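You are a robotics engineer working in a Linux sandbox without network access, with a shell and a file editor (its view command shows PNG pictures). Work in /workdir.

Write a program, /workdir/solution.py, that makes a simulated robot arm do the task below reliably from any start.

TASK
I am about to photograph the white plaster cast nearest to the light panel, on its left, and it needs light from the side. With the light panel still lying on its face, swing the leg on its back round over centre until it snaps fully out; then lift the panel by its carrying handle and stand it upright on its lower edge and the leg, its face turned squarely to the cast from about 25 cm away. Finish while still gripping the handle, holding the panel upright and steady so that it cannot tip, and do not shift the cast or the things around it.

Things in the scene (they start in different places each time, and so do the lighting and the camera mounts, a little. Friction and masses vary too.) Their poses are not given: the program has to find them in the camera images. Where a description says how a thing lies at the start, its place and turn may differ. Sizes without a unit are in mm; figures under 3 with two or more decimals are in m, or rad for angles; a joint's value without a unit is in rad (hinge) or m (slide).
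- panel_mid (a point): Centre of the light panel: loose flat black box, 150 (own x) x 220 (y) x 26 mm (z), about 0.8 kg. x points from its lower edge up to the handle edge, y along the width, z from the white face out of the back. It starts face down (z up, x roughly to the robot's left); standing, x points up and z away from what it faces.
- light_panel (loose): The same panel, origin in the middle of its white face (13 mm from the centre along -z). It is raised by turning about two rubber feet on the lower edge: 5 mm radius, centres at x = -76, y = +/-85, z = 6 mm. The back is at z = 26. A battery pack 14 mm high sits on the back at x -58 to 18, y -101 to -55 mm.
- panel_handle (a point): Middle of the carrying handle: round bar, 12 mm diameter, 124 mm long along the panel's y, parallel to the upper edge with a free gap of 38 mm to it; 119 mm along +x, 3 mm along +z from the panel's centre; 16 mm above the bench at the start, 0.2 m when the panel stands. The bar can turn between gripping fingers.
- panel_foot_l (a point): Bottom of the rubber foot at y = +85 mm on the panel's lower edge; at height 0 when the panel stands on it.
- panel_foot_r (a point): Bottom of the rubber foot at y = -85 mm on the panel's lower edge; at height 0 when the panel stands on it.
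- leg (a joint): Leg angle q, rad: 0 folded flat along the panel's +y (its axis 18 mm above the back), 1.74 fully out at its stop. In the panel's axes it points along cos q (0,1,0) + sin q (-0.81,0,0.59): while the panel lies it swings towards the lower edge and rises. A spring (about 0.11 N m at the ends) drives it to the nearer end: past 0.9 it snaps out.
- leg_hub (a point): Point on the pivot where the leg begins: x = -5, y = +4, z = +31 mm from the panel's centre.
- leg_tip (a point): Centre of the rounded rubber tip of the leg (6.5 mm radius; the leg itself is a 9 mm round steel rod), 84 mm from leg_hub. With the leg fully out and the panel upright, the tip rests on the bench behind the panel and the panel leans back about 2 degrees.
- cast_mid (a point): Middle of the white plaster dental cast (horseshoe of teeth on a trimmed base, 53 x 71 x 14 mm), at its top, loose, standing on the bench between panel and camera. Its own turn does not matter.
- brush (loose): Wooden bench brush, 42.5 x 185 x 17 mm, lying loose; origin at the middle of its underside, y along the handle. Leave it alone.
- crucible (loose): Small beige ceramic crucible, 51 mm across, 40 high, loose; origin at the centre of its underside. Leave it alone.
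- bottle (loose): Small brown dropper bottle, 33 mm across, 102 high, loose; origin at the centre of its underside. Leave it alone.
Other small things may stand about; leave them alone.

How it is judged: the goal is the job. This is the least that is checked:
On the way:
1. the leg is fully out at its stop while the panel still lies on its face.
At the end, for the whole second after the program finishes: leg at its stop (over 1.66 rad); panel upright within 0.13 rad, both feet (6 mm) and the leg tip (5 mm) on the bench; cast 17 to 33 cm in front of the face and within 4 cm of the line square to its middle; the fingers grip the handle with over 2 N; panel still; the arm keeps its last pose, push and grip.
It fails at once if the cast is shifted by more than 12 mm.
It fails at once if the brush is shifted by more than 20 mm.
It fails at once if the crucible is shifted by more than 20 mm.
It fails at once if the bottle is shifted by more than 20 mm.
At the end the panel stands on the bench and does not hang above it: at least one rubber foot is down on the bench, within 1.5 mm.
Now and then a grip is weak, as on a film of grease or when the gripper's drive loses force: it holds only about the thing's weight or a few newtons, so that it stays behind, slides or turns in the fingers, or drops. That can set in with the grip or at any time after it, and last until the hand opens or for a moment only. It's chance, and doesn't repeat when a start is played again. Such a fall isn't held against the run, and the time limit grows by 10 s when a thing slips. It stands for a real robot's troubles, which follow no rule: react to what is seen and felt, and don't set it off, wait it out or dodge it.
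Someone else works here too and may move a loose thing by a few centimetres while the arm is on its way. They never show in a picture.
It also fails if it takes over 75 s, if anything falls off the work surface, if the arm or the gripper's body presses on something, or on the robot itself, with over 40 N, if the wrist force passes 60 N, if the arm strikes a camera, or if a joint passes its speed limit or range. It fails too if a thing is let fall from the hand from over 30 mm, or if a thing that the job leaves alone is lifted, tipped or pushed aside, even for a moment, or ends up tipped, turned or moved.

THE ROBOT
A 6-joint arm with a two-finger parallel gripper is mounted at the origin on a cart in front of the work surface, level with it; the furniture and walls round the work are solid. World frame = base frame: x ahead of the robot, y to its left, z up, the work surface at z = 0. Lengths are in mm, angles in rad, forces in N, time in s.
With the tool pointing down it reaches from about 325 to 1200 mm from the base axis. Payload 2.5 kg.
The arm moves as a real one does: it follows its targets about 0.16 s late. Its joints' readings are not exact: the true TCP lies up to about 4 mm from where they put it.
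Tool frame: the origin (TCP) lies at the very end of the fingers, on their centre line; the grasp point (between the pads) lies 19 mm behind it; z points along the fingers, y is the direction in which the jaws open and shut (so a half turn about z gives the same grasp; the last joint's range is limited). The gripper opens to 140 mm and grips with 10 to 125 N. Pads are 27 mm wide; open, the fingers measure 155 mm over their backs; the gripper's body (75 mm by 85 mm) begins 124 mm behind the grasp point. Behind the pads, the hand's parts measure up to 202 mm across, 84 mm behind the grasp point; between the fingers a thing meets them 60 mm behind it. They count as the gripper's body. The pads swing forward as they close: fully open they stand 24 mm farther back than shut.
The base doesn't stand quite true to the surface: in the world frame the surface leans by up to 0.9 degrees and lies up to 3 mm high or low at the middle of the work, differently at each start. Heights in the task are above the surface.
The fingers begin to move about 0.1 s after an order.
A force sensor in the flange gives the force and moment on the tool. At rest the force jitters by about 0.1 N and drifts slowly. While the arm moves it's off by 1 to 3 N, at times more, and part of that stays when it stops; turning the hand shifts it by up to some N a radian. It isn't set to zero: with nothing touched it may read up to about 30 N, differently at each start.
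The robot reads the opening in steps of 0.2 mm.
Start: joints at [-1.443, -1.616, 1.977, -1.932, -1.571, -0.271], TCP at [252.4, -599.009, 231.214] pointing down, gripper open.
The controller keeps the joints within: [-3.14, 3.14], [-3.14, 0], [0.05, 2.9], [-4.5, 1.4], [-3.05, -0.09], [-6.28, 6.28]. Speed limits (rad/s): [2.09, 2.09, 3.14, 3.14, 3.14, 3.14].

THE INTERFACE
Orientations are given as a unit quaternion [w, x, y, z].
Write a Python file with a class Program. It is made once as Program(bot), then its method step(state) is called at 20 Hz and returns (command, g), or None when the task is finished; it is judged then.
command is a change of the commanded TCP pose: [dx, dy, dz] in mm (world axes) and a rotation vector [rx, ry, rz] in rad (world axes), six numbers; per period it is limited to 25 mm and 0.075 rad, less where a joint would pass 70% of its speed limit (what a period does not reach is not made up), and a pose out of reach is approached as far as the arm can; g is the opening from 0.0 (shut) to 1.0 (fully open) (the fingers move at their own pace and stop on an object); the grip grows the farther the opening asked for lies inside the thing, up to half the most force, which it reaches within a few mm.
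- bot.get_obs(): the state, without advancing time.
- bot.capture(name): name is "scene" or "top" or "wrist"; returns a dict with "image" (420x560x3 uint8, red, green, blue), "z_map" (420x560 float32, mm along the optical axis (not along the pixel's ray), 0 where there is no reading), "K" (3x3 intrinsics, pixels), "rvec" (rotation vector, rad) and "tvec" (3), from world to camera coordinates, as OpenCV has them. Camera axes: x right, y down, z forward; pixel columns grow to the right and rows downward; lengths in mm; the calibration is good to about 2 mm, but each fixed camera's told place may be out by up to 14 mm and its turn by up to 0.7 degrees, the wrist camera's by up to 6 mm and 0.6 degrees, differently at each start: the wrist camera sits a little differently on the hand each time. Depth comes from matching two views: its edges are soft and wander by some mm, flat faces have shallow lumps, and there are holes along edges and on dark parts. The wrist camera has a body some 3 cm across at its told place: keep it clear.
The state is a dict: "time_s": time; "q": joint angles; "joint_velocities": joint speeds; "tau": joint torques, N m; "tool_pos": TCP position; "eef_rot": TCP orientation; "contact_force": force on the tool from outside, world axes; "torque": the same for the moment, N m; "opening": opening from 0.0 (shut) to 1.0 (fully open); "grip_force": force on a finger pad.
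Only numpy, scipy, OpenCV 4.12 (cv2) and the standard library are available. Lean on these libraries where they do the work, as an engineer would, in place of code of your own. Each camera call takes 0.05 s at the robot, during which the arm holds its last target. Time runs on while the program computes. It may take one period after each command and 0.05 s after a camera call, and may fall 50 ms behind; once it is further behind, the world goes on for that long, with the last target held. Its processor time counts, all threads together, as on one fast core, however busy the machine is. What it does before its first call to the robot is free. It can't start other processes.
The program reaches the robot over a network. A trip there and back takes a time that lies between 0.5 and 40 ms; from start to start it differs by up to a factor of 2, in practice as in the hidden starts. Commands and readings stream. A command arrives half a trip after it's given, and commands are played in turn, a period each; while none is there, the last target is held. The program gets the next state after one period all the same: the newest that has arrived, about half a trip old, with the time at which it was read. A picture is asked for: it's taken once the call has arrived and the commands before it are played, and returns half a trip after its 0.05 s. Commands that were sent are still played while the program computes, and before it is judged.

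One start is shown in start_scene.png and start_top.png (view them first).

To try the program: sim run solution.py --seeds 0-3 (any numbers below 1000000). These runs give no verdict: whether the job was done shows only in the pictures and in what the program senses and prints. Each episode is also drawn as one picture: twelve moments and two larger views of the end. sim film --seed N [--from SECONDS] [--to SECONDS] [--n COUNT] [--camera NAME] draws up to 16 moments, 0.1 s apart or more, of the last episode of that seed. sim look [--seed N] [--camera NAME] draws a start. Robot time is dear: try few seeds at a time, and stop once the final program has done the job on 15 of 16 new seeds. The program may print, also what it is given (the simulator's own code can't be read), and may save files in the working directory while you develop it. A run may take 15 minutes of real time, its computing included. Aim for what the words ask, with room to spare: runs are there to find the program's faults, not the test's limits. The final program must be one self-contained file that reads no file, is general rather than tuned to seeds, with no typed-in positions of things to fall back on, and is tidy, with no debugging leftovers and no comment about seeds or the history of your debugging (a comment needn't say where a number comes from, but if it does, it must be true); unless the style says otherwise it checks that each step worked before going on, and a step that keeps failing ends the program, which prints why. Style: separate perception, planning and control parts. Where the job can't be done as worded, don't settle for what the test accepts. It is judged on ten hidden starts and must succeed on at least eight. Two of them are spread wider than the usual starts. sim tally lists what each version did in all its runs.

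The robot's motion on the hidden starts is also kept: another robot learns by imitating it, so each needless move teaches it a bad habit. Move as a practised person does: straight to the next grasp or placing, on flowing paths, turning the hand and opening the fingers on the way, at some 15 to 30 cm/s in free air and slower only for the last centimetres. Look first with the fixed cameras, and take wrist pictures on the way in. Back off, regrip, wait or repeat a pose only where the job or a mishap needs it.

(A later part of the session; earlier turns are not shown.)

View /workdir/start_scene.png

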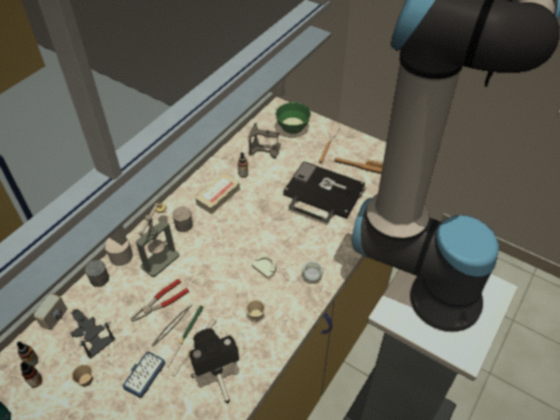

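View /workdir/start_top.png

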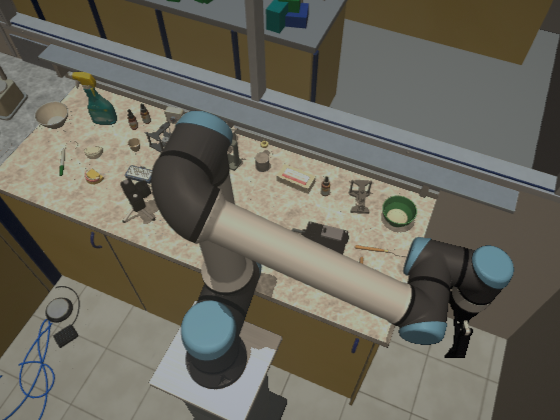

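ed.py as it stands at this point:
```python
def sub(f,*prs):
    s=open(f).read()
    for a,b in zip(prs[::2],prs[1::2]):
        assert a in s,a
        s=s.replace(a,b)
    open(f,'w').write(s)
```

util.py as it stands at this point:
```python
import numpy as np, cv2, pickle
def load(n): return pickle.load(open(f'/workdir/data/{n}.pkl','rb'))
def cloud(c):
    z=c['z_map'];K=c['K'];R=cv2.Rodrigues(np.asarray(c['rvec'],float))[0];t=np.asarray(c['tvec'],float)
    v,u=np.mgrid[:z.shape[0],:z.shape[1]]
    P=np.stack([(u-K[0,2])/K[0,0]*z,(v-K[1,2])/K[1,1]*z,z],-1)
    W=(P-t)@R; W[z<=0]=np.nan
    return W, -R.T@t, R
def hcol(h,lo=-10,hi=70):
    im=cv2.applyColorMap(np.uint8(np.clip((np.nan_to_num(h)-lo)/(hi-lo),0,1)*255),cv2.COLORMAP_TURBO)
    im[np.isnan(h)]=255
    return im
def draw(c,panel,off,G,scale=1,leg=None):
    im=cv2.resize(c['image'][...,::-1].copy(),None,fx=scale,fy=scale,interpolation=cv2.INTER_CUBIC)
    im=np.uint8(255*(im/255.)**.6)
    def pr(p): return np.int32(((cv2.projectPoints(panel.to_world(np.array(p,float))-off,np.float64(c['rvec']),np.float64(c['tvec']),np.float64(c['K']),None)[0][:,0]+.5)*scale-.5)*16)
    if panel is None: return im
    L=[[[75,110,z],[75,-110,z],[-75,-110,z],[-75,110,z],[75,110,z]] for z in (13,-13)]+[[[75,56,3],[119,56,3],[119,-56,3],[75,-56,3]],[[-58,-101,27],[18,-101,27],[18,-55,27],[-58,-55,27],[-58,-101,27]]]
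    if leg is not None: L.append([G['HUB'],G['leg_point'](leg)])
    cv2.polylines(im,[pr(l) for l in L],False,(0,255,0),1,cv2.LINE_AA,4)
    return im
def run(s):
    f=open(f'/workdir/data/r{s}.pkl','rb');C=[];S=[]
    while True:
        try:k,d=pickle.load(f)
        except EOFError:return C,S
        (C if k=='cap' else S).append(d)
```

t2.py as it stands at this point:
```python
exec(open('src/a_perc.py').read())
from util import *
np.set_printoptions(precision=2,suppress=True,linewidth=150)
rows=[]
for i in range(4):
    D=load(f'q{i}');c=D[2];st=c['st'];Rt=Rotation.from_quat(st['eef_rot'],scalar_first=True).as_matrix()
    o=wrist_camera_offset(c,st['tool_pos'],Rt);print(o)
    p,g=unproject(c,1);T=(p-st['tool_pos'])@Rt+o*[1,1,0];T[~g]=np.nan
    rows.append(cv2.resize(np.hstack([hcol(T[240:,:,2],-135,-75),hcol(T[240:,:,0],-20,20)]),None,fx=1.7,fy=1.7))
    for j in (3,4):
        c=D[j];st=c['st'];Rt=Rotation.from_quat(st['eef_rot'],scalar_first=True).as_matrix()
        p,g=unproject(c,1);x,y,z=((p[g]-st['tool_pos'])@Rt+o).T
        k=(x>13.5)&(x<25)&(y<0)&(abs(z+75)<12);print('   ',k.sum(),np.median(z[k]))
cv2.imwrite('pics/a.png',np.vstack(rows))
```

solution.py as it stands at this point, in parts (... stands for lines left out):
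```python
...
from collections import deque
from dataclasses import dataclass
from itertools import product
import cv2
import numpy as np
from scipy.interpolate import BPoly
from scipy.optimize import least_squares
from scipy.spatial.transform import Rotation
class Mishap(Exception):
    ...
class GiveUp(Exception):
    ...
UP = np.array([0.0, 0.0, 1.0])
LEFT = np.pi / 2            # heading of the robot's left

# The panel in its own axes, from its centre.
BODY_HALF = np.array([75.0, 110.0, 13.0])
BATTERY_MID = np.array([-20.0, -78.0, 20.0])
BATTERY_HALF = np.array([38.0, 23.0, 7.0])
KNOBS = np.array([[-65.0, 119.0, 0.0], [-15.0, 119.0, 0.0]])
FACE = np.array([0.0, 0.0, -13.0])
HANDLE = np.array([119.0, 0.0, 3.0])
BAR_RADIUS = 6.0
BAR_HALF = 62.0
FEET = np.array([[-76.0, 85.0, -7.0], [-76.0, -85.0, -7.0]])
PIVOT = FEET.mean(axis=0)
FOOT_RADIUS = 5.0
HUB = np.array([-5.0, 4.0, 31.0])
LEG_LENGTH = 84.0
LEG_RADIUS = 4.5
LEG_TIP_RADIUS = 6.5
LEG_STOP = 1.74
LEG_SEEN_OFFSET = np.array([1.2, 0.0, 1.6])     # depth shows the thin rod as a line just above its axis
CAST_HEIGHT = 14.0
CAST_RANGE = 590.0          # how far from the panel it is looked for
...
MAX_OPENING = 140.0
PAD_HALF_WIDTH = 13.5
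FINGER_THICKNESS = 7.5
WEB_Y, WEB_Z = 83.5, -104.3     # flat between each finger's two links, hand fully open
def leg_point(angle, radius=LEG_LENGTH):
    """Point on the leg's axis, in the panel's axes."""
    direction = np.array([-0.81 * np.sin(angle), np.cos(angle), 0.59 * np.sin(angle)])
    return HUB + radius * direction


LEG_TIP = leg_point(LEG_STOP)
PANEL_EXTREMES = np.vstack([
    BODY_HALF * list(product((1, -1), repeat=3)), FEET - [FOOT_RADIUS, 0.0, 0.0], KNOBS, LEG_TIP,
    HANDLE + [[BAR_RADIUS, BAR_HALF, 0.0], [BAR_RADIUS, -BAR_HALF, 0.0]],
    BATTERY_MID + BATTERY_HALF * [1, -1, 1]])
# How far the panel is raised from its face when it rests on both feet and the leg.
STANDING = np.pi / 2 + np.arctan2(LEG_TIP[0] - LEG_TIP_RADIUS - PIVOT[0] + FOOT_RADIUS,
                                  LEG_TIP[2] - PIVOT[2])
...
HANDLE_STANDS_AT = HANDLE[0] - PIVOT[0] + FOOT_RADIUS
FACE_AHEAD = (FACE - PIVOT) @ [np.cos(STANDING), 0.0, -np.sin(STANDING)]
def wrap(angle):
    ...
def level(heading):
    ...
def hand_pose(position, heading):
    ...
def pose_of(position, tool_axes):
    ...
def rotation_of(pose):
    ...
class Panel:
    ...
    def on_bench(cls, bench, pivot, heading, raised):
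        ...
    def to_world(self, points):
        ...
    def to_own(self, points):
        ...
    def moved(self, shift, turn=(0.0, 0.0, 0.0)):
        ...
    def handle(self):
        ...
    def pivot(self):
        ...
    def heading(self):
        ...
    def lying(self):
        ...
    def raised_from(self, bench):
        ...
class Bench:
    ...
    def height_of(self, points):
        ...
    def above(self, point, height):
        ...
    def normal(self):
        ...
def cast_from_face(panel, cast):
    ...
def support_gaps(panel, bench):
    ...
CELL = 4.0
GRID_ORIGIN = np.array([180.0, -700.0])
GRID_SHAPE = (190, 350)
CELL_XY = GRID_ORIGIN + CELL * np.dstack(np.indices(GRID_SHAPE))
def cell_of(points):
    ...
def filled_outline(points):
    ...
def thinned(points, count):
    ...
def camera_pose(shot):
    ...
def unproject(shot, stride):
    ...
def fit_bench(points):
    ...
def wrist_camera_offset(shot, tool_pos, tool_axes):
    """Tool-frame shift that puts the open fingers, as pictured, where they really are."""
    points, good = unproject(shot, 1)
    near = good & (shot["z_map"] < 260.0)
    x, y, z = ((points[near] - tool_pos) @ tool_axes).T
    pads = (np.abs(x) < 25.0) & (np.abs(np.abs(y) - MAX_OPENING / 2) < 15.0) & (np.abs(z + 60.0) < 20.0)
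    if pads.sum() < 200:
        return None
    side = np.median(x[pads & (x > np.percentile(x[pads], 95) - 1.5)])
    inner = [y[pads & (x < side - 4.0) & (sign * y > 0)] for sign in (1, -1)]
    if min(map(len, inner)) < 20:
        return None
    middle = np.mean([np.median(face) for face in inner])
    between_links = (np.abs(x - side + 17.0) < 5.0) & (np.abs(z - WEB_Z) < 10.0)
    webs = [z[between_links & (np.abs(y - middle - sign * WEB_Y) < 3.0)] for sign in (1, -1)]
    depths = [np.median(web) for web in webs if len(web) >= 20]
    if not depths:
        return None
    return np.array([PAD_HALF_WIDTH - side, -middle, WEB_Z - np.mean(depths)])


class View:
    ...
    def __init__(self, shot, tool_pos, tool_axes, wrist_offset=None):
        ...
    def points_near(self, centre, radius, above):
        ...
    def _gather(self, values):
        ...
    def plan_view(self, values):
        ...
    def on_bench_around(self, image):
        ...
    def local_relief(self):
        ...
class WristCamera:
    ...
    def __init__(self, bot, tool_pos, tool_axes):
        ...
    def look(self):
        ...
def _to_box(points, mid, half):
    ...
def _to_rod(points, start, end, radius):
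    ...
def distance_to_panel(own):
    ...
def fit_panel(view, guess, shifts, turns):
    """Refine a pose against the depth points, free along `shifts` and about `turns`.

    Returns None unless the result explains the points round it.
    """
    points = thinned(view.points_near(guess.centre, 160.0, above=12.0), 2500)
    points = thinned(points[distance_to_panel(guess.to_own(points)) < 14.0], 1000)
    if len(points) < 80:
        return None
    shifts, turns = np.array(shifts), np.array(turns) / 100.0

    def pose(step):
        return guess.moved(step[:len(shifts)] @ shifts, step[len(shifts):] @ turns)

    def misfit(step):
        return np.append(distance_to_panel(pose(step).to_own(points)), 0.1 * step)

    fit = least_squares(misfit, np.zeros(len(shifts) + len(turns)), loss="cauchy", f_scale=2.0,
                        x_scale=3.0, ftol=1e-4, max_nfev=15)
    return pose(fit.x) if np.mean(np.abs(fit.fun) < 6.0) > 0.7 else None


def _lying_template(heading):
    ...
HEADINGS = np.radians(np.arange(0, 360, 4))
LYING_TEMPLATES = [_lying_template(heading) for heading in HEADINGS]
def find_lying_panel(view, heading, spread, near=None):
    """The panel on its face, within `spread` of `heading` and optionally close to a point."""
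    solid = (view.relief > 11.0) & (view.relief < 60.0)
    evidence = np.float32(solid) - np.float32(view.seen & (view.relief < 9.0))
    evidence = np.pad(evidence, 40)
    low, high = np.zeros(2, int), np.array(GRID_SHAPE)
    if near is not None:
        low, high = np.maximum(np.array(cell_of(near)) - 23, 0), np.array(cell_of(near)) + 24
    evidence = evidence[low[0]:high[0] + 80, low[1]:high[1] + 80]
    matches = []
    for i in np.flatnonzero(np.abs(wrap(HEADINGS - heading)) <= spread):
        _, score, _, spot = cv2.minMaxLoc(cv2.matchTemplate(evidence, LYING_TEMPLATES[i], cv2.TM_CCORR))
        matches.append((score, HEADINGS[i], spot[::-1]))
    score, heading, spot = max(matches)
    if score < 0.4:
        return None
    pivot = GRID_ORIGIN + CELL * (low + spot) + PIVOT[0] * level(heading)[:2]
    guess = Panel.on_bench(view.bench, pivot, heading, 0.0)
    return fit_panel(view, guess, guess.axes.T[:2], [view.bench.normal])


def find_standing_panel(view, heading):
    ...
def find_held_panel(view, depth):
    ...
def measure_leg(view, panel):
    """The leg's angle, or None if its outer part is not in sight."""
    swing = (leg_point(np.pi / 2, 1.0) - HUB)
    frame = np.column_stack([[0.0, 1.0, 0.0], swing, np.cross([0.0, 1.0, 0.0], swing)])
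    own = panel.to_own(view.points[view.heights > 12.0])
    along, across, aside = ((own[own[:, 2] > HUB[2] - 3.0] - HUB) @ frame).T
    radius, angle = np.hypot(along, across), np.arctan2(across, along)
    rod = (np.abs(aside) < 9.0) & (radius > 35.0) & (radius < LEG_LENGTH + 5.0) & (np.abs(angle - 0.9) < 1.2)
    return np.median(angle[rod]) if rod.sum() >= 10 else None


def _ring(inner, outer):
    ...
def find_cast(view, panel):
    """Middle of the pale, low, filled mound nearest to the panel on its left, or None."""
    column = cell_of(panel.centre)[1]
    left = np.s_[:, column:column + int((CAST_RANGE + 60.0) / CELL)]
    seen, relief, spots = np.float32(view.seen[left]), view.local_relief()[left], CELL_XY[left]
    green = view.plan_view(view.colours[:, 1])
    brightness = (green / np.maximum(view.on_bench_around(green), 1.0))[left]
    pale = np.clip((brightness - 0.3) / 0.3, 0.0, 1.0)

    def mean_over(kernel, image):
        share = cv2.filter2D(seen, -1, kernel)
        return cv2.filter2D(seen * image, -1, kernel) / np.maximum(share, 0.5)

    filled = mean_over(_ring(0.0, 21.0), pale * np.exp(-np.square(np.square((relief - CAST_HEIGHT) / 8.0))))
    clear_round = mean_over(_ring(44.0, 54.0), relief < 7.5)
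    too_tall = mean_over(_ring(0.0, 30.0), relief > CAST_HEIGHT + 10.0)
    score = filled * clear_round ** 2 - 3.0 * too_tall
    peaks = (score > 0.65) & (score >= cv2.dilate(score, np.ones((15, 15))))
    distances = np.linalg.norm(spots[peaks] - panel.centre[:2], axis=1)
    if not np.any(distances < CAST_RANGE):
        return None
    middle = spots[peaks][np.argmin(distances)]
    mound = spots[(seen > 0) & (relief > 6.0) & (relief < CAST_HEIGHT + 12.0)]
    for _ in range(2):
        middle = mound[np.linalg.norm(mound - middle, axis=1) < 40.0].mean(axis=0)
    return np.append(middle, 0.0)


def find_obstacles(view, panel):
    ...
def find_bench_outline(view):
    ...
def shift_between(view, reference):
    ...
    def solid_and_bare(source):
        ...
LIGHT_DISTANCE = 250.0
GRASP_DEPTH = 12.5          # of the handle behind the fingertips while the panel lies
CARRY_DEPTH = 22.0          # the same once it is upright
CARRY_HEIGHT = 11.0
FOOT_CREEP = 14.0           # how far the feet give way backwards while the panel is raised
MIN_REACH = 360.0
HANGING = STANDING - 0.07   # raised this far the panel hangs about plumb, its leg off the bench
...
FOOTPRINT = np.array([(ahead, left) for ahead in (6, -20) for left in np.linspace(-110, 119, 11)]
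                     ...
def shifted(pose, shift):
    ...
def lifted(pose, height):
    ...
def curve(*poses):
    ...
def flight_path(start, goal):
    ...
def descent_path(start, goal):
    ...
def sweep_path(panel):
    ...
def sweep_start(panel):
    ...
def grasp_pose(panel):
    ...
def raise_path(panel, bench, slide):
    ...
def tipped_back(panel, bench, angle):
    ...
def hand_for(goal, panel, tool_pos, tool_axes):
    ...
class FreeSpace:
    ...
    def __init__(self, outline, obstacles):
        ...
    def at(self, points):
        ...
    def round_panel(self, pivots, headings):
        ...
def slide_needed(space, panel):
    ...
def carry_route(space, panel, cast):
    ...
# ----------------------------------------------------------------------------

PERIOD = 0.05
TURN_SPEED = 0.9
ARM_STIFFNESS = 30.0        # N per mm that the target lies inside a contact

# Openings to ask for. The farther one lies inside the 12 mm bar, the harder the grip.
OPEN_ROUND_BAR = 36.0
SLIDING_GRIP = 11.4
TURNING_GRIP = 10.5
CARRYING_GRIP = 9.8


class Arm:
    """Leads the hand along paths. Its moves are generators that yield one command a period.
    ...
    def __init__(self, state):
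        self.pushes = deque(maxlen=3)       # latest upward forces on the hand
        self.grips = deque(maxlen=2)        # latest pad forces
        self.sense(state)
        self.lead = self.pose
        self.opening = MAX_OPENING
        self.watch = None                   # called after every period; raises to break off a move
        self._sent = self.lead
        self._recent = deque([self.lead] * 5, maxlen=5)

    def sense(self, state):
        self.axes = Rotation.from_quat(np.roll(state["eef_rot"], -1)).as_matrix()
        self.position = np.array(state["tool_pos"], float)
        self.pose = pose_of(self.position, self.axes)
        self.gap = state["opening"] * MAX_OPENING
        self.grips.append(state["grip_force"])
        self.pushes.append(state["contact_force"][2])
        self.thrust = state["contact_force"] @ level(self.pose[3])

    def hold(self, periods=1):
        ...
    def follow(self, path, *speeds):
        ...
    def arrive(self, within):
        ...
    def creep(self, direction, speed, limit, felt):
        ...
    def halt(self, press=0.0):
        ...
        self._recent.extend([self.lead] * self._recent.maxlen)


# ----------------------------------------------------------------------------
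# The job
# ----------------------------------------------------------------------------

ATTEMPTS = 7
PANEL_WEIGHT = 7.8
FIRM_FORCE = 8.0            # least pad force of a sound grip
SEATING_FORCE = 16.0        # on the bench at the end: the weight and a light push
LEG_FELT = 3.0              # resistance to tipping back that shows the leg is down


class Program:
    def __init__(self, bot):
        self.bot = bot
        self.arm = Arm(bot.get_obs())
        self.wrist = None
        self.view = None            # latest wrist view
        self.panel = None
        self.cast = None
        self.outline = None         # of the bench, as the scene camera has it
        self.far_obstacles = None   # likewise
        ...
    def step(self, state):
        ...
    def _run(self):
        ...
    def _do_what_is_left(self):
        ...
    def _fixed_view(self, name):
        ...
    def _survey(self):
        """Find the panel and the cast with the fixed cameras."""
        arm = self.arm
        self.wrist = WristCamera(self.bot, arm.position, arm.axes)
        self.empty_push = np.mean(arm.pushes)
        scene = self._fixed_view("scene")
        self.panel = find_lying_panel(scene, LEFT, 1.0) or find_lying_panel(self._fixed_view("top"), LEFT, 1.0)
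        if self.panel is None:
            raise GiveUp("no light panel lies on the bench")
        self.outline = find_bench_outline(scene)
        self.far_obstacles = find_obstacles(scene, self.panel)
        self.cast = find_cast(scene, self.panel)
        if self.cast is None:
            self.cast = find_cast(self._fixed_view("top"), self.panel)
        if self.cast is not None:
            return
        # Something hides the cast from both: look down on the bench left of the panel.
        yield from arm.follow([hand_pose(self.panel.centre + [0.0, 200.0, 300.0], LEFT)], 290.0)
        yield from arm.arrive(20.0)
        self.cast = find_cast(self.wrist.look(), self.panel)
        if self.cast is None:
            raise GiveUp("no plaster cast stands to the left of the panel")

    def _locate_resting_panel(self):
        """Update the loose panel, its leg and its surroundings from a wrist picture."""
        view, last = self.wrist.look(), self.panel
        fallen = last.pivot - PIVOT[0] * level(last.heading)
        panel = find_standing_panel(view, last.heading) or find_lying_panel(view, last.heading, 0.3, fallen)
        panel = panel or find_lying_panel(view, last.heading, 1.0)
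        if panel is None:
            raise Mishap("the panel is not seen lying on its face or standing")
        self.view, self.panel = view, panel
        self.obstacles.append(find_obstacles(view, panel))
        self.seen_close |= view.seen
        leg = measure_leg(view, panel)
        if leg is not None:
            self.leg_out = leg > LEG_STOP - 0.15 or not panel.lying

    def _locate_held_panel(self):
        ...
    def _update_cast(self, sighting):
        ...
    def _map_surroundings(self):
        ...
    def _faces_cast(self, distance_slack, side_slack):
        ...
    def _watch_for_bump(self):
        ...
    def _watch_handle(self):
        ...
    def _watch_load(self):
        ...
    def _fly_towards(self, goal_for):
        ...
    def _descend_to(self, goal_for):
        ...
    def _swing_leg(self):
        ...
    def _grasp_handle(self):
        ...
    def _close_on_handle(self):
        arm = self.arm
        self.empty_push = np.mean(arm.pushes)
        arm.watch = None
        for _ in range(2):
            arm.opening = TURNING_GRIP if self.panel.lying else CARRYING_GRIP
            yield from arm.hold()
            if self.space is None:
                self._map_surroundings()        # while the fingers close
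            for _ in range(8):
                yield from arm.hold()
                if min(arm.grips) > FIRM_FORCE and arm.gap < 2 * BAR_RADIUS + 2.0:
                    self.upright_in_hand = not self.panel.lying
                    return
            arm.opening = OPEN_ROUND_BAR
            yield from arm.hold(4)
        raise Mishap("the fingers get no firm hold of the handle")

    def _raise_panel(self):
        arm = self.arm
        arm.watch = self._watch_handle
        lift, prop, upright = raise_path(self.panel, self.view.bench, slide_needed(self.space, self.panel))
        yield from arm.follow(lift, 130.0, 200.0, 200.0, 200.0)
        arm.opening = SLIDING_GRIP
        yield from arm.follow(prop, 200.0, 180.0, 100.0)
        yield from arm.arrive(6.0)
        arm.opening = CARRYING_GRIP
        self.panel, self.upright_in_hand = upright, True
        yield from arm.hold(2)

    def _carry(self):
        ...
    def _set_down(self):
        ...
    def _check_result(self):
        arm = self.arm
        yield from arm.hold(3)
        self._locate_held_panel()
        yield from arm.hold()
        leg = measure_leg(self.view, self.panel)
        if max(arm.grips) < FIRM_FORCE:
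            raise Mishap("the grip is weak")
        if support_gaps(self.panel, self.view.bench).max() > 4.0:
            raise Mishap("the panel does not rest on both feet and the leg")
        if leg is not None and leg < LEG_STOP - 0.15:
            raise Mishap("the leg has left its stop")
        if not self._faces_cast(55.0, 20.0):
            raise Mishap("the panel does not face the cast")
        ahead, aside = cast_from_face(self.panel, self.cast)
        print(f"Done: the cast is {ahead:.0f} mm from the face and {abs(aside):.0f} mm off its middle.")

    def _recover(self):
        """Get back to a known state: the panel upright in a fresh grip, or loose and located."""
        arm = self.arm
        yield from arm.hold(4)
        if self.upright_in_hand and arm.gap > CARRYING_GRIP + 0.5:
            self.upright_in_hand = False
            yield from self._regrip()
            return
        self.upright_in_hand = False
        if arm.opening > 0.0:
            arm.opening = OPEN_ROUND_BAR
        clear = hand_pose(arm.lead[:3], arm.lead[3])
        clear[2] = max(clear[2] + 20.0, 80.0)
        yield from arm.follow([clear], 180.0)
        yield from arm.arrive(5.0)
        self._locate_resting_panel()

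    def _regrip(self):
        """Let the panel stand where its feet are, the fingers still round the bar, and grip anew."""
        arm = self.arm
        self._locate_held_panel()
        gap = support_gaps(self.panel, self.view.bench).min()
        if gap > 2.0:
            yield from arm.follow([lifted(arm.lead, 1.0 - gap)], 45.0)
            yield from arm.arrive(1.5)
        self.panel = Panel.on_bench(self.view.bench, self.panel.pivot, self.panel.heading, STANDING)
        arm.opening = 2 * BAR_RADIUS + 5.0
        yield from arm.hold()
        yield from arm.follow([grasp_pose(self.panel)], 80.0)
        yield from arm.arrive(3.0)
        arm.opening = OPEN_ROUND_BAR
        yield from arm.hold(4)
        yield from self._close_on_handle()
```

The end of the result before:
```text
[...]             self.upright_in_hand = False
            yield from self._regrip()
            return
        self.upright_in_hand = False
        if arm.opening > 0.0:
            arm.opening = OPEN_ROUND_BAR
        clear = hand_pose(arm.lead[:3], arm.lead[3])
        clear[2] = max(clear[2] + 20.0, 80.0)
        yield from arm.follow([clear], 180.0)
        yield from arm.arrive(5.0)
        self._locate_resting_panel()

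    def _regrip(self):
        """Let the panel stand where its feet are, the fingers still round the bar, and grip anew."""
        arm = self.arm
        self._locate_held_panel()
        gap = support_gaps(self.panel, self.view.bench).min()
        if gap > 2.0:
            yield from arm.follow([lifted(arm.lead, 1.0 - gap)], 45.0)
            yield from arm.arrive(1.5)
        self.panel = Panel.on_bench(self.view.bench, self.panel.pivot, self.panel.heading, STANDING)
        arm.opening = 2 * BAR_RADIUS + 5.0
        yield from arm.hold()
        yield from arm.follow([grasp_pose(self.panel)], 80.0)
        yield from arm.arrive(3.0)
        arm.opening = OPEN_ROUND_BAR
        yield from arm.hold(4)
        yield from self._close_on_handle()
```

```bash
cd /workdir; python3 - <<'E'
from ed import sub
sub('src/c_ctrl.py','OPEN_ROUND_BAR = 36.0\n','LET_GO = 36.0\nOPEN_ROUND_BAR = 29.0\nLOOSE_ROUND_BAR = 17.0\n','self.grips = deque(maxlen=2)        # latest pad forces','self.grips = deque(maxlen=2)        # latest pad forces',
'''@ level(self.pose[3])
''','''@ level(self.pose[3])      # force along the heading
''')
s=open('src/d_job.py').read().replace('arm.opening = OPEN_ROUND_BAR','arm.opening = LET_GO').replace('2 * BAR_RADIUS + 5.0','LOOSE_ROUND_BAR');open('src/d_job.py','w').write(s)
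sub('src/d_job.py','''        if support_gaps(self.panel, self.view.bench).max() > 4.0:''','''        if np.mean(arm.pushes) < self.empty_push - 0.7 * PANEL_WEIGHT:
            raise Mishap("the panel still hangs in the hand")
        if support_gaps(self.panel, self.view.bench).max() > 4.0:''',
'''        fallen = last.pivot - PIVOT[0] * level(last.heading)
        panel = find_standing_panel(view, last.heading) or find_lying_panel(view, last.heading, 0.3, fallen)
        panel = panel or find_lying_panel(view, last.heading, 1.0)
''','''        centre_if_lying = last.pivot - PIVOT[0] * level(last.heading)
        panel = (find_standing_panel(view, last.heading)
                 or find_lying_panel(view, last.heading, 0.3, centre_if_lying)
                 or find_lying_panel(view, last.heading, 1.0))
''','''        leg = measure_leg(view, panel)
        if leg is not None:
            self.leg_out = leg > LEG_STOP - 0.15 or not panel.lying
''','''        leg = measure_leg(view, panel) if panel.lying else None
        if leg is not None:
            self.leg_out = leg > LEG_SEEN_OUT
''','leg < LEG_STOP - 0.15','leg < LEG_SEEN_OUT','ATTEMPTS = 7\n','ATTEMPTS = 7\nLEG_SEEN_OUT = LEG_STOP - 0.1\n',
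'''        self.panel = find_lying_panel(scene, LEFT, 1.0) or find_lying_panel(self._fixed_view("top"), LEFT, 1.0)
''','''        self.panel = (find_lying_panel(scene, LEFT, 1.0)
                      or find_lying_panel(self._fixed_view("top"), LEFT, 1.0))
''','''    def _raise_panel(self):
''','''    def _raise_panel(self):
        """Turn the panel up about its feet, easing the grip so that the bar can turn and slide in."""
''','class Program:\n','class Program:\n    """Runs the steps in turn, checks each, and after a mishap takes up whatever is left."""\n\n')
sub('src/a_perc.py','''BODY_HALF * list(product((1, -1), repeat=3))''','''BODY_HALF * list(product((1, -1), repeat=3))''','[-15.0, 119.0, 0.0]])','[-15.0, 119.0, 0.0]])    # allowance for the dials on one side')
E
cat src/[a-d]_*.py > solution.py
cat > t11.py <<'E'
import collections;ST=collections.defaultdict(list)
s=open('solution.py').read()
s=s.replace("    if not depths:","    ST['web'].append(max(map(len,webs)));ST['inner'].append(min(map(len,inner)))\n    if not depths:")
s=s.replace("    if score < 0.4:","    ST['tmpl',view.close_up].append(score)\n    if score < 0.4:").replace("    return pose(fit.x) if","    ST['inl',view.close_up,bool(guess.lying)].append(np.mean(np.abs(fit.fun)<6));ST['npts'].append(len(points))\n    return pose(fit.x) if")
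s=s.replace("    return np.median(angle[rod])","    ST['rod'].append(rod.sum())\n    return np.median(angle[rod])").replace("    mound = spots","    ST['cast',view.close_up].append(score[peaks][np.argmin(distances)]);ST['rival'].append(score[(np.linalg.norm(spots-panel.centre[:2],axis=2)<distances.min()+20)&(np.linalg.norm(spots-middle,axis=2)>50)].max())\n    mound = spots")
exec(s)
from util import *
class B:
    def capture(s,n): return s.c
for sd in range(24):
    C,S=run(sd);b=B();b.c=C[0];a=Arm(C[0]['st']);W=WristCamera(b,a.position,a.axes);v=View(C[1],a.position,a.axes);P=find_lying_panel(v,LEFT,1);find_cast(v,P)
    for c in C[2:]:
        if c['name']!='wrist':break
        b.c=c;v=W.look();P=find_lying_panel(v,P.heading,.3,P.centre);h=P.to_own(v.tool_pos)
        if h[1]<30 and h[0]<50: measure_leg(v,P)
    b.c=C[-1];v=W.look();p=find_held_panel(v,22);ST['seen end'].append(find_cast(v,p) is not None)
for k,x in ST.items(): print(k,len(x),np.percentile(np.float64(x),[0,10,50,100]).round(2))
E
python3 t11.py; sed -n 384,770p solution.py; awk 'length>115' solution.py
```

```text
    bar = (np.abs(x - HANDLE[0]) < BAR_RADIUS) & (y < BAR_HALF)
    rim = (np.abs(x) < BODY_HALF[0] + 20.0) & (y < BODY_HALF[1] + 20.0) & ~body
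    template = np.float32(0.5 * body + 2.0 * bar - rim)
    return template / np.abs(template).sum()


HEADINGS = np.radians(np.arange(0, 360, 4))
LYING_TEMPLATES = [_lying_template(heading) for heading in HEADINGS]


def find_lying_panel(view, heading, spread, near=None):
    """The panel on its face, within `spread` of `heading` and optionally close to a point."""
    solid = (view.relief > 11.0) & (view.relief < 60.0)
    evidence = np.float32(solid) - np.float32(view.seen & (view.relief < 9.0))
    evidence = np.pad(evidence, 40)
    low, high = np.zeros(2, int), np.array(GRID_SHAPE)
    if near is not None:
        low, high = np.maximum(np.array(cell_of(near)) - 23, 0), np.array(cell_of(near)) + 24
    evidence = evidence[low[0]:high[0] + 80, low[1]:high[1] + 80]
    matches = []
    for i in np.flatnonzero(np.abs(wrap(HEADINGS - heading)) <= spread):
        _, score, _, spot = cv2.minMaxLoc(cv2.matchTemplate(evidence, LYING_TEMPLATES[i], cv2.TM_CCORR))
        matches.append((score, HEADINGS[i], spot[::-1]))
    score, heading, spot = max(matches)
    if score < 0.4:
        return None
    pivot = GRID_ORIGIN + CELL * (low + spot) + PIVOT[0] * level(heading)[:2]
    guess = Panel.on_bench(view.bench, pivot, heading, 0.0)
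    return fit_panel(view, guess, guess.axes.T[:2], [view.bench.normal])


def find_standing_panel(view, heading):
    """The panel resting on its feet and leg below the hand, facing roughly along `heading`."""
    bar = view.points[np.abs(view.heights - HANDLE_STANDS_AT) < 12.0, :2]
    bar = bar[np.linalg.norm(bar - view.tool_pos[:2], axis=1) < 150.0]
    if len(bar) < 20:
        return None
    middle, size, degrees = cv2.minAreaRect(bar)
    if max(size) < 40.0:
        return None
    across = np.radians(degrees) + (np.pi / 2 if size[0] > size[1] else 0.0)
    guess = Panel.on_bench(view.bench, np.array(middle), heading + wrap(2 * (across - heading)) / 2, STANDING)
    guess = guess.moved(np.append(middle - guess.handle[:2], 0.0))
    return fit_panel(view, guess, np.eye(3)[:2], [view.bench.normal])


def find_held_panel(view, depth):
    """The panel near upright in the fingers, its handle at most `depth` behind their tips."""
    points = thinned(view.points_near(view.tool_pos, 160.0, above=60.0), 150)
    heading = pose_of(view.tool_pos, view.tool_axes)[3]
    upright = Panel.on_bench(view.bench, view.tool_pos, heading, STANDING)
    guesses = [upright.moved(view.tool_pos + share * depth * UP - upright.handle, lean * upright.axes[:, 1])
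               for share, lean in product((0.95, 0.55, 0.15), (0.0, -0.12, 0.12, 0.24, 0.36))]
    own = np.vstack([guess.to_own(points) for guess in guesses])
    misfits = np.minimum(np.abs(distance_to_panel(own)), 8.0).reshape(len(guesses), len(points)).sum(axis=1)
    panel = fit_panel(view, guesses[np.argmin(misfits)], np.eye(3), np.eye(3))
    return panel if panel and support_gaps(panel, view.bench).min() > -6.0 else None


def measure_leg(view, panel):
    """The leg's angle, or None if its outer part is not in sight."""
    swing = (leg_point(np.pi / 2, 1.0) - HUB)
    frame = np.column_stack([[0.0, 1.0, 0.0], swing, np.cross([0.0, 1.0, 0.0], swing)])
    own = panel.to_own(view.points[view.heights > 12.0])
    along, across, aside = ((own[own[:, 2] > HUB[2] - 3.0] - HUB) @ frame).T
    radius, angle = np.hypot(along, across), np.arctan2(across, along)
    rod = (np.abs(aside) < 9.0) & (radius > 35.0) & (radius < LEG_LENGTH + 5.0) & (np.abs(angle - 0.9) < 1.2)
    return np.median(angle[rod]) if rod.sum() >= 10 else None


def _ring(inner, outer):
    """Averaging kernel over the grid cells between two radii."""
    half = int(outer / CELL)
    radius = CELL * np.hypot(*(np.indices((2 * half + 1,) * 2) - half))
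    kernel = np.float32((radius >= inner) & (radius <= outer))
    return kernel / kernel.sum()


def find_cast(view, panel):
    """Middle of the pale, low, filled mound nearest to the panel on its left, or None."""
    column = cell_of(panel.centre)[1]
    left = np.s_[:, column:column + int((CAST_RANGE + 60.0) / CELL)]
    seen, relief, spots = np.float32(view.seen[left]), view.local_relief()[left], CELL_XY[left]
    green = view.plan_view(view.colours[:, 1])
    brightness = (green / np.maximum(view.on_bench_around(green), 1.0))[left]
    pale = np.clip((brightness - 0.3) / 0.3, 0.0, 1.0)

    def mean_over(kernel, image):
        share = cv2.filter2D(seen, -1, kernel)
        return cv2.filter2D(seen * image, -1, kernel) / np.maximum(share, 0.5)

    filled = mean_over(_ring(0.0, 21.0), pale * np.exp(-np.square(np.square((relief - CAST_HEIGHT) / 8.0))))
    clear_round = mean_over(_ring(44.0, 54.0), relief < 7.5)
    too_tall = mean_over(_ring(0.0, 30.0), relief > CAST_HEIGHT + 10.0)
    score = filled * clear_round ** 2 - 3.0 * too_tall
    peaks = (score > 0.65) & (score >= cv2.dilate(score, np.ones((15, 15))))
    distances = np.linalg.norm(spots[peaks] - panel.centre[:2], axis=1)
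    if not np.any(distances < CAST_RANGE):
        return None
    middle = spots[peaks][np.argmin(distances)]
    mound = spots[(seen > 0) & (relief > 6.0) & (relief < CAST_HEIGHT + 12.0)]
    for _ in range(2):
        middle = mound[np.linalg.norm(mound - middle, axis=1) < 40.0].mean(axis=0)
    return np.append(middle, 0.0)


def find_obstacles(view, panel):
    """Plan-view points of whatever stands on the bench, apart from the panel."""
    margin = np.uint8(_ring(0.0, 14.0 if view.close_up else 24.0) > 0)
    covered = cv2.dilate(filled_outline(panel.to_world(PANEL_EXTREMES)), margin)
    solid = view.seen & (covered == 0) & (view.local_relief() > (3.5 if view.close_up else 9.0))
    return CELL_XY[cv2.morphologyEx(np.uint8(solid), cv2.MORPH_OPEN, np.ones((2, 2))) > 0]


def find_bench_outline(view):
    """Corners of the work surface in plan view."""
    flat = cv2.erode(np.uint8(view.seen & (np.abs(view.relief) < 6.0)), np.ones((5, 5)))
    return cv2.convexHull(np.float32(CELL_XY[flat > 0]))[:, 0]


def shift_between(view, reference):
    """The level shift that best lays one view's things over another's."""
    def solid_and_bare(source):
        return (np.float32(source.seen & (source.relief > 9.0) & (source.relief < 60.0)),
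                np.float32(source.seen & (source.relief < 6.0)))

    reach = 11
    solid, bare = (np.pad(image, reach) for image in solid_and_bare(reference))
    own_solid, own_bare = solid_and_bare(view)
    agreement = (cv2.matchTemplate(solid - bare, own_solid, cv2.TM_CCORR)
                 - cv2.matchTemplate(solid, own_bare, cv2.TM_CCORR))
    spot = cv2.minMaxLoc(agreement)[3]
    return np.append(CELL * (np.array(spot[::-1]) - reach), 0.0)


# ----------------------------------------------------------------------------
# Planning
# ----------------------------------------------------------------------------

LIGHT_DISTANCE = 250.0
GRASP_DEPTH = 12.5          # of the handle behind the fingertips while the panel lies
CARRY_DEPTH = 22.0          # the same once it is upright
CARRY_HEIGHT = 11.0
FOOT_CREEP = 14.0           # how far the feet give way backwards while the panel is raised
MIN_REACH = 360.0
HANGING = STANDING - 0.07   # raised this far the panel hangs about plumb, its leg off the bench

# What the standing panel covers: (ahead, to the left) from between its feet.
FOOTPRINT = np.array([(ahead, left) for ahead in (6, -20) for left in np.linspace(-110, 119, 11)]
                     + [(-34, -101), (-34, -55), (-50, 0), (-72, -6), (-93, -10)], float)


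def shifted(pose, shift):
    return pose + np.pad(shift, (0, 3))


def lifted(pose, height):
    return shifted(pose, height * UP)


def curve(*poses):
    """Bezier curve with these control poses."""
    return BPoly(np.array(poses)[:, None], [0.0, 1.0])(np.linspace(0.0, 1.0, 25))


def flight_path(start, goal):
    """An arch towards the goal that ends where a wrist picture can still correct the descent."""
    way = goal - start
    arch = min(55.0 + 0.3 * np.linalg.norm(way[:2]), 140.0)
    leave = start + 0.2 * way
    leave[2] = max(start[2], goal[2] + 0.8 * arch)
    path = curve(start, leave, lifted(goal, arch), lifted(goal, 40.0))
    return path[np.linalg.norm((path - goal)[:, :3], axis=1) > 85.0]


def descent_path(start, goal):
    """Bends down to just above the goal, where the fingers are still clear of the panel."""
    return curve(start, lifted(goal, 62.0), lifted(goal, 32.0))


def sweep_path(panel):
    """The shut fingers push the leg from beside its folded place to well past centre."""
    beside = [LEG_RADIUS + FINGER_THICKNESS, PAD_HALF_WIDTH, -10.0]
    own = [leg_point(angle, 60.0) + beside for angle in np.linspace(0.0, 1.25, 12)]
    own.insert(0, own[0] + [13.0, 0.0, 0.0])
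    return np.array([hand_pose(point, panel.heading) for point in panel.to_world(np.array(own))])


def sweep_start(panel):
    return sweep_path(panel)[0]


def grasp_pose(panel):
    depth = GRASP_DEPTH if panel.lying else CARRY_DEPTH
    return hand_pose(panel.handle - depth * UP, panel.heading)


def raise_path(panel, bench, slide):
    """The handle's arc about the feet, which are drawn forward by `slide` early on.

    Returns two hand paths and the panel, upright, at their end. On the first the
    hand lifts the handle. On the second the panel props itself on its feet, and
    the bar slides from the fingertips to the middle of the pads.
    """
    propped = 1.0
    angles = np.linspace(0.0, HANGING, 33)
    poses = []
    for raised in angles:
        late = np.interp(raised, [propped, HANGING], [0.0, 1.0])
        ahead = slide * min(raised / 0.8, 1.0) - FOOT_RADIUS * raised - FOOT_CREEP * late
        stage = Panel.on_bench(bench, panel.pivot + ahead * level(panel.heading), panel.heading, raised)
        depth = GRASP_DEPTH + (CARRY_DEPTH - GRASP_DEPTH) * late
        poses.append(hand_pose(stage.handle - depth * UP, panel.heading))
    return *np.split(np.array(poses), [np.searchsorted(angles, propped - 0.2)]), stage


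def tipped_back(panel, bench, angle):
    """The panel rolled on its feet towards the leg."""
    pivot = panel.pivot - FOOT_RADIUS * angle * level(panel.heading)
    return Panel.on_bench(bench, pivot, panel.heading, panel.raised_from(bench) + angle)


def hand_for(goal, panel, tool_pos, tool_axes):
    """The hand pose that brings the panel, held as it is now, to `goal`."""
    turn = goal.axes @ panel.axes.T
    return pose_of(goal.to_world(panel.to_own(tool_pos)), turn @ tool_axes)


class FreeSpace:
    """Distances in plan view to the things on the bench and to its edge."""

    def __init__(self, outline, obstacles):
        free = filled_outline(outline)
        free[cell_of(obstacles)] = 0
        self._distance = CELL * (cv2.distanceTransform(free, cv2.DIST_L2, 5) - 0.5)

    def at(self, points):
        return self._distance[cell_of(points)]

    def round_panel(self, pivots, headings):
        """Least clearance of the upright panel, for arrays of places and headings."""
        ahead = np.stack([np.cos(headings), np.sin(headings)], axis=-1)[..., None, :]
        left = ahead[..., ::-1] * [-1.0, 1.0]
        covered = pivots[..., None, :2] + FOOTPRINT[:, :1] * ahead + FOOTPRINT[:, 1:] * left
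        return self.at(covered).min(axis=-1)


def slide_needed(space, panel):
    """How far the feet must come forward for the leg to land clear of things behind."""
    slides = np.arange(0.0, 101.0, 5.0)
    pivots = panel.pivot + np.outer(slides - FOOT_RADIUS * STANDING - FOOT_CREEP, level(panel.heading))
    room = space.round_panel(pivots, np.full(len(slides), panel.heading))
    return slides[np.argmax(np.minimum(room, 20.0))]


def carry_route(space, panel, cast):
    """The shortest clear way to a place facing the cast, as rows (x, y, heading) of the pivot."""
    start = panel.pivot[:2]
    bearing = np.arctan2(*(cast[:2] - start)[::-1])
    turn, extra, bulge = np.array(list(product(
        np.radians(np.arange(-60, 61, 3)), (0.0, -20.0, 20.0, -40.0, 40.0), (0.0, -50.0, 50.0)))).T
    heading = panel.heading + wrap(bearing + turn - panel.heading)
    ahead = np.column_stack([np.cos(heading), np.sin(heading)])
    goal = cast[:2] - (LIGHT_DISTANCE + extra + FACE_AHEAD)[:, None] * ahead
    share = np.linspace(0.0, 1.0, 11)[:, None]
    sideways = bulge[:, None] * level(panel.heading + np.pi / 2)[:2]
    pivots = start + share[..., None] * (goal - start) + (2 * share * (1 - share))[..., None] * sideways
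    headings = panel.heading + share * (heading - panel.heading)
    room = space.round_panel(pivots[1:], headings[1:])
    beam = space.at(cast[:2] - np.linspace(70.0, 200.0, 8)[:, None, None] * ahead).min(axis=0)
    cost = (np.hypot(np.linalg.norm(goal - start, axis=1), 120.0 * (heading - panel.heading))
            + 6.0 * np.abs(extra) + 0.4 * np.abs(bulge) + 2.0 * np.maximum(20.0 - beam, 0.0)
            + 0.05 * (np.maximum(35.0 - room, 0.0) ** 2).sum(axis=0)
            + 0.3 * np.maximum(35.0 - room[-1], 0.0) ** 2)
    cost[(room.min(axis=0) < 6.0) | (np.linalg.norm(pivots, axis=2).min(axis=0) < MIN_REACH)] = np.inf
    best = np.argmin(cost)
    return np.column_stack([pivots[:, best], headings[:, best]]) if np.isfinite(cost[best]) else None


# ----------------------------------------------------------------------------
# Control
# ----------------------------------------------------------------------------

PERIOD = 0.05
TURN_SPEED = 0.9
ARM_STIFFNESS = 30.0        # N per mm that the target lies inside a contact

# Openings to ask for. The farther one lies inside the 12 mm bar, the harder the grip.
LET_GO = 36.0
OPEN_ROUND_BAR = 29.0
LOOSE_ROUND_BAR = 17.0
SLIDING_GRIP = 11.4
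TURNING_GRIP = 10.5
CARRYING_GRIP = 9.8


class Arm:
    """Leads the hand along paths. Its moves are generators that yield one command a period.

    The commanded pose is a moving average of a lead pose, so successive paths
    blend into each other.
    """

    def __init__(self, state):
        self.pushes = deque(maxlen=3)       # latest upward forces on the hand
        self.grips = deque(maxlen=2)        # latest pad forces
        self.sense(state)
        self.lead = self.pose
        self.opening = MAX_OPENING
        self.watch = None                   # called after every period; raises to break off a move
        self._sent = self.lead
        self._recent = deque([self.lead] * 5, maxlen=5)

    def sense(self, state):
        self.axes = Rotation.from_quat(np.roll(state["eef_rot"], -1)).as_matrix()
        self.position = np.array(state["tool_pos"], float)
        self.pose = pose_of(self.position, self.axes)
        self.gap = state["opening"] * MAX_OPENING
        self.grips.append(state["grip_force"])
        self.pushes.append(state["contact_force"][2])
        self.thrust = state["contact_force"] @ level(self.pose[3])      # force along the heading

    def hold(self, periods=1):
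        for _ in range(periods):
            self._recent.append(self.lead)
            target = np.mean(self._recent, axis=0)
            turn = (rotation_of(target) * rotation_of(self._sent).inv()).as_rotvec()
            command = np.append(target[:3] - self._sent[:3], turn)
            share = 1.0 / max(1.0, np.linalg.norm(command[:3]) / 18.0, np.linalg.norm(turn) / 0.06)
            self._sent = self._sent + share * (target - self._sent)
            yield share * command, self.opening / MAX_OPENING
            if self.watch:
                self.watch()

    def follow(self, path, *speeds):
        """Lead through the poses, with the given speeds spread evenly over the way."""
        path = np.vstack([self.lead, path])
        path[:, 3] = np.unwrap(path[:, 3])
        steps = np.diff(path, axis=0)
        lengths = np.linalg.norm(steps[:, :3], axis=1) + 1e-6
        share = (np.cumsum(lengths) - lengths / 2) / lengths.sum()
        speed = np.interp(share, np.linspace(0.0, 1.0, len(speeds)), speeds)
        durations = np.maximum(lengths / speed, np.linalg.norm(steps[:, 3:], axis=1) / TURN_SPEED)
        times = np.append(0.0, np.cumsum(durations))
        for time in np.linspace(0.0, times[-1], max(round(times[-1] / PERIOD), 1) + 1)[1:]:
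            self.lead = np.array([np.interp(time, times, column) for column in path.T])
            yield from self.hold()

    def arrive(self, within):
        """Let the lagging arm come this close to the lead pose."""
        for _ in range(12):
            behind = self.lead - self.pose
            if np.linalg.norm(behind[:3]) + 100.0 * np.linalg.norm(wrap(behind[3:])) < within:
                return
            yield from self.hold()

    def creep(self, direction, speed, limit, felt):
        """Move slowly, at most by `limit`, until something is felt. Returns whether it was."""
        step = direction / np.linalg.norm(direction) * speed * PERIOD
        for _ in range(round(limit / (speed * PERIOD))):
            self.lead = shifted(self.lead, step)
            yield from self.hold()
            if felt():
                return True
        return False

    def halt(self, press=0.0):
        """Drop the path and stay where the hand is, pressing down on what it touches if asked."""
        heading = self.lead[3] + wrap(self.pose[3] - self.lead[3])
        self.lead = lifted(self.pose, -press / ARM_STIFFNESS)
        self.lead[3] = heading
        self._recent.extend([self.lead] * self._recent.maxlen)


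# ----------------------------------------------------------------------------
# The job
# ----------------------------------------------------------------------------

ATTEMPTS = 7
LEG_SEEN_OUT = LEG_STOP - 0.1
PANEL_WEIGHT = 7.8
FIRM_FORCE = 8.0            # least pad force of a sound grip
SEATING_FORCE = 16.0        # on the bench at the end: the weight and a light push
LEG_FELT = 3.0              # resistance to tipping back that shows the leg is down


class Program:
Traceback (most recent call last):
  File "/workdir/t11.py", line 16, in <module>
    b.c=C[-1];v=W.look();p=find_held_panel(v,22);ST['seen end'].append(find_cast(v,p) is not None)
                                                                       ~~~~~~~~~^^^^^
  File "<string>", line 468, in find_cast
AttributeError: 'NoneType' object has no attribute 'centre'
```

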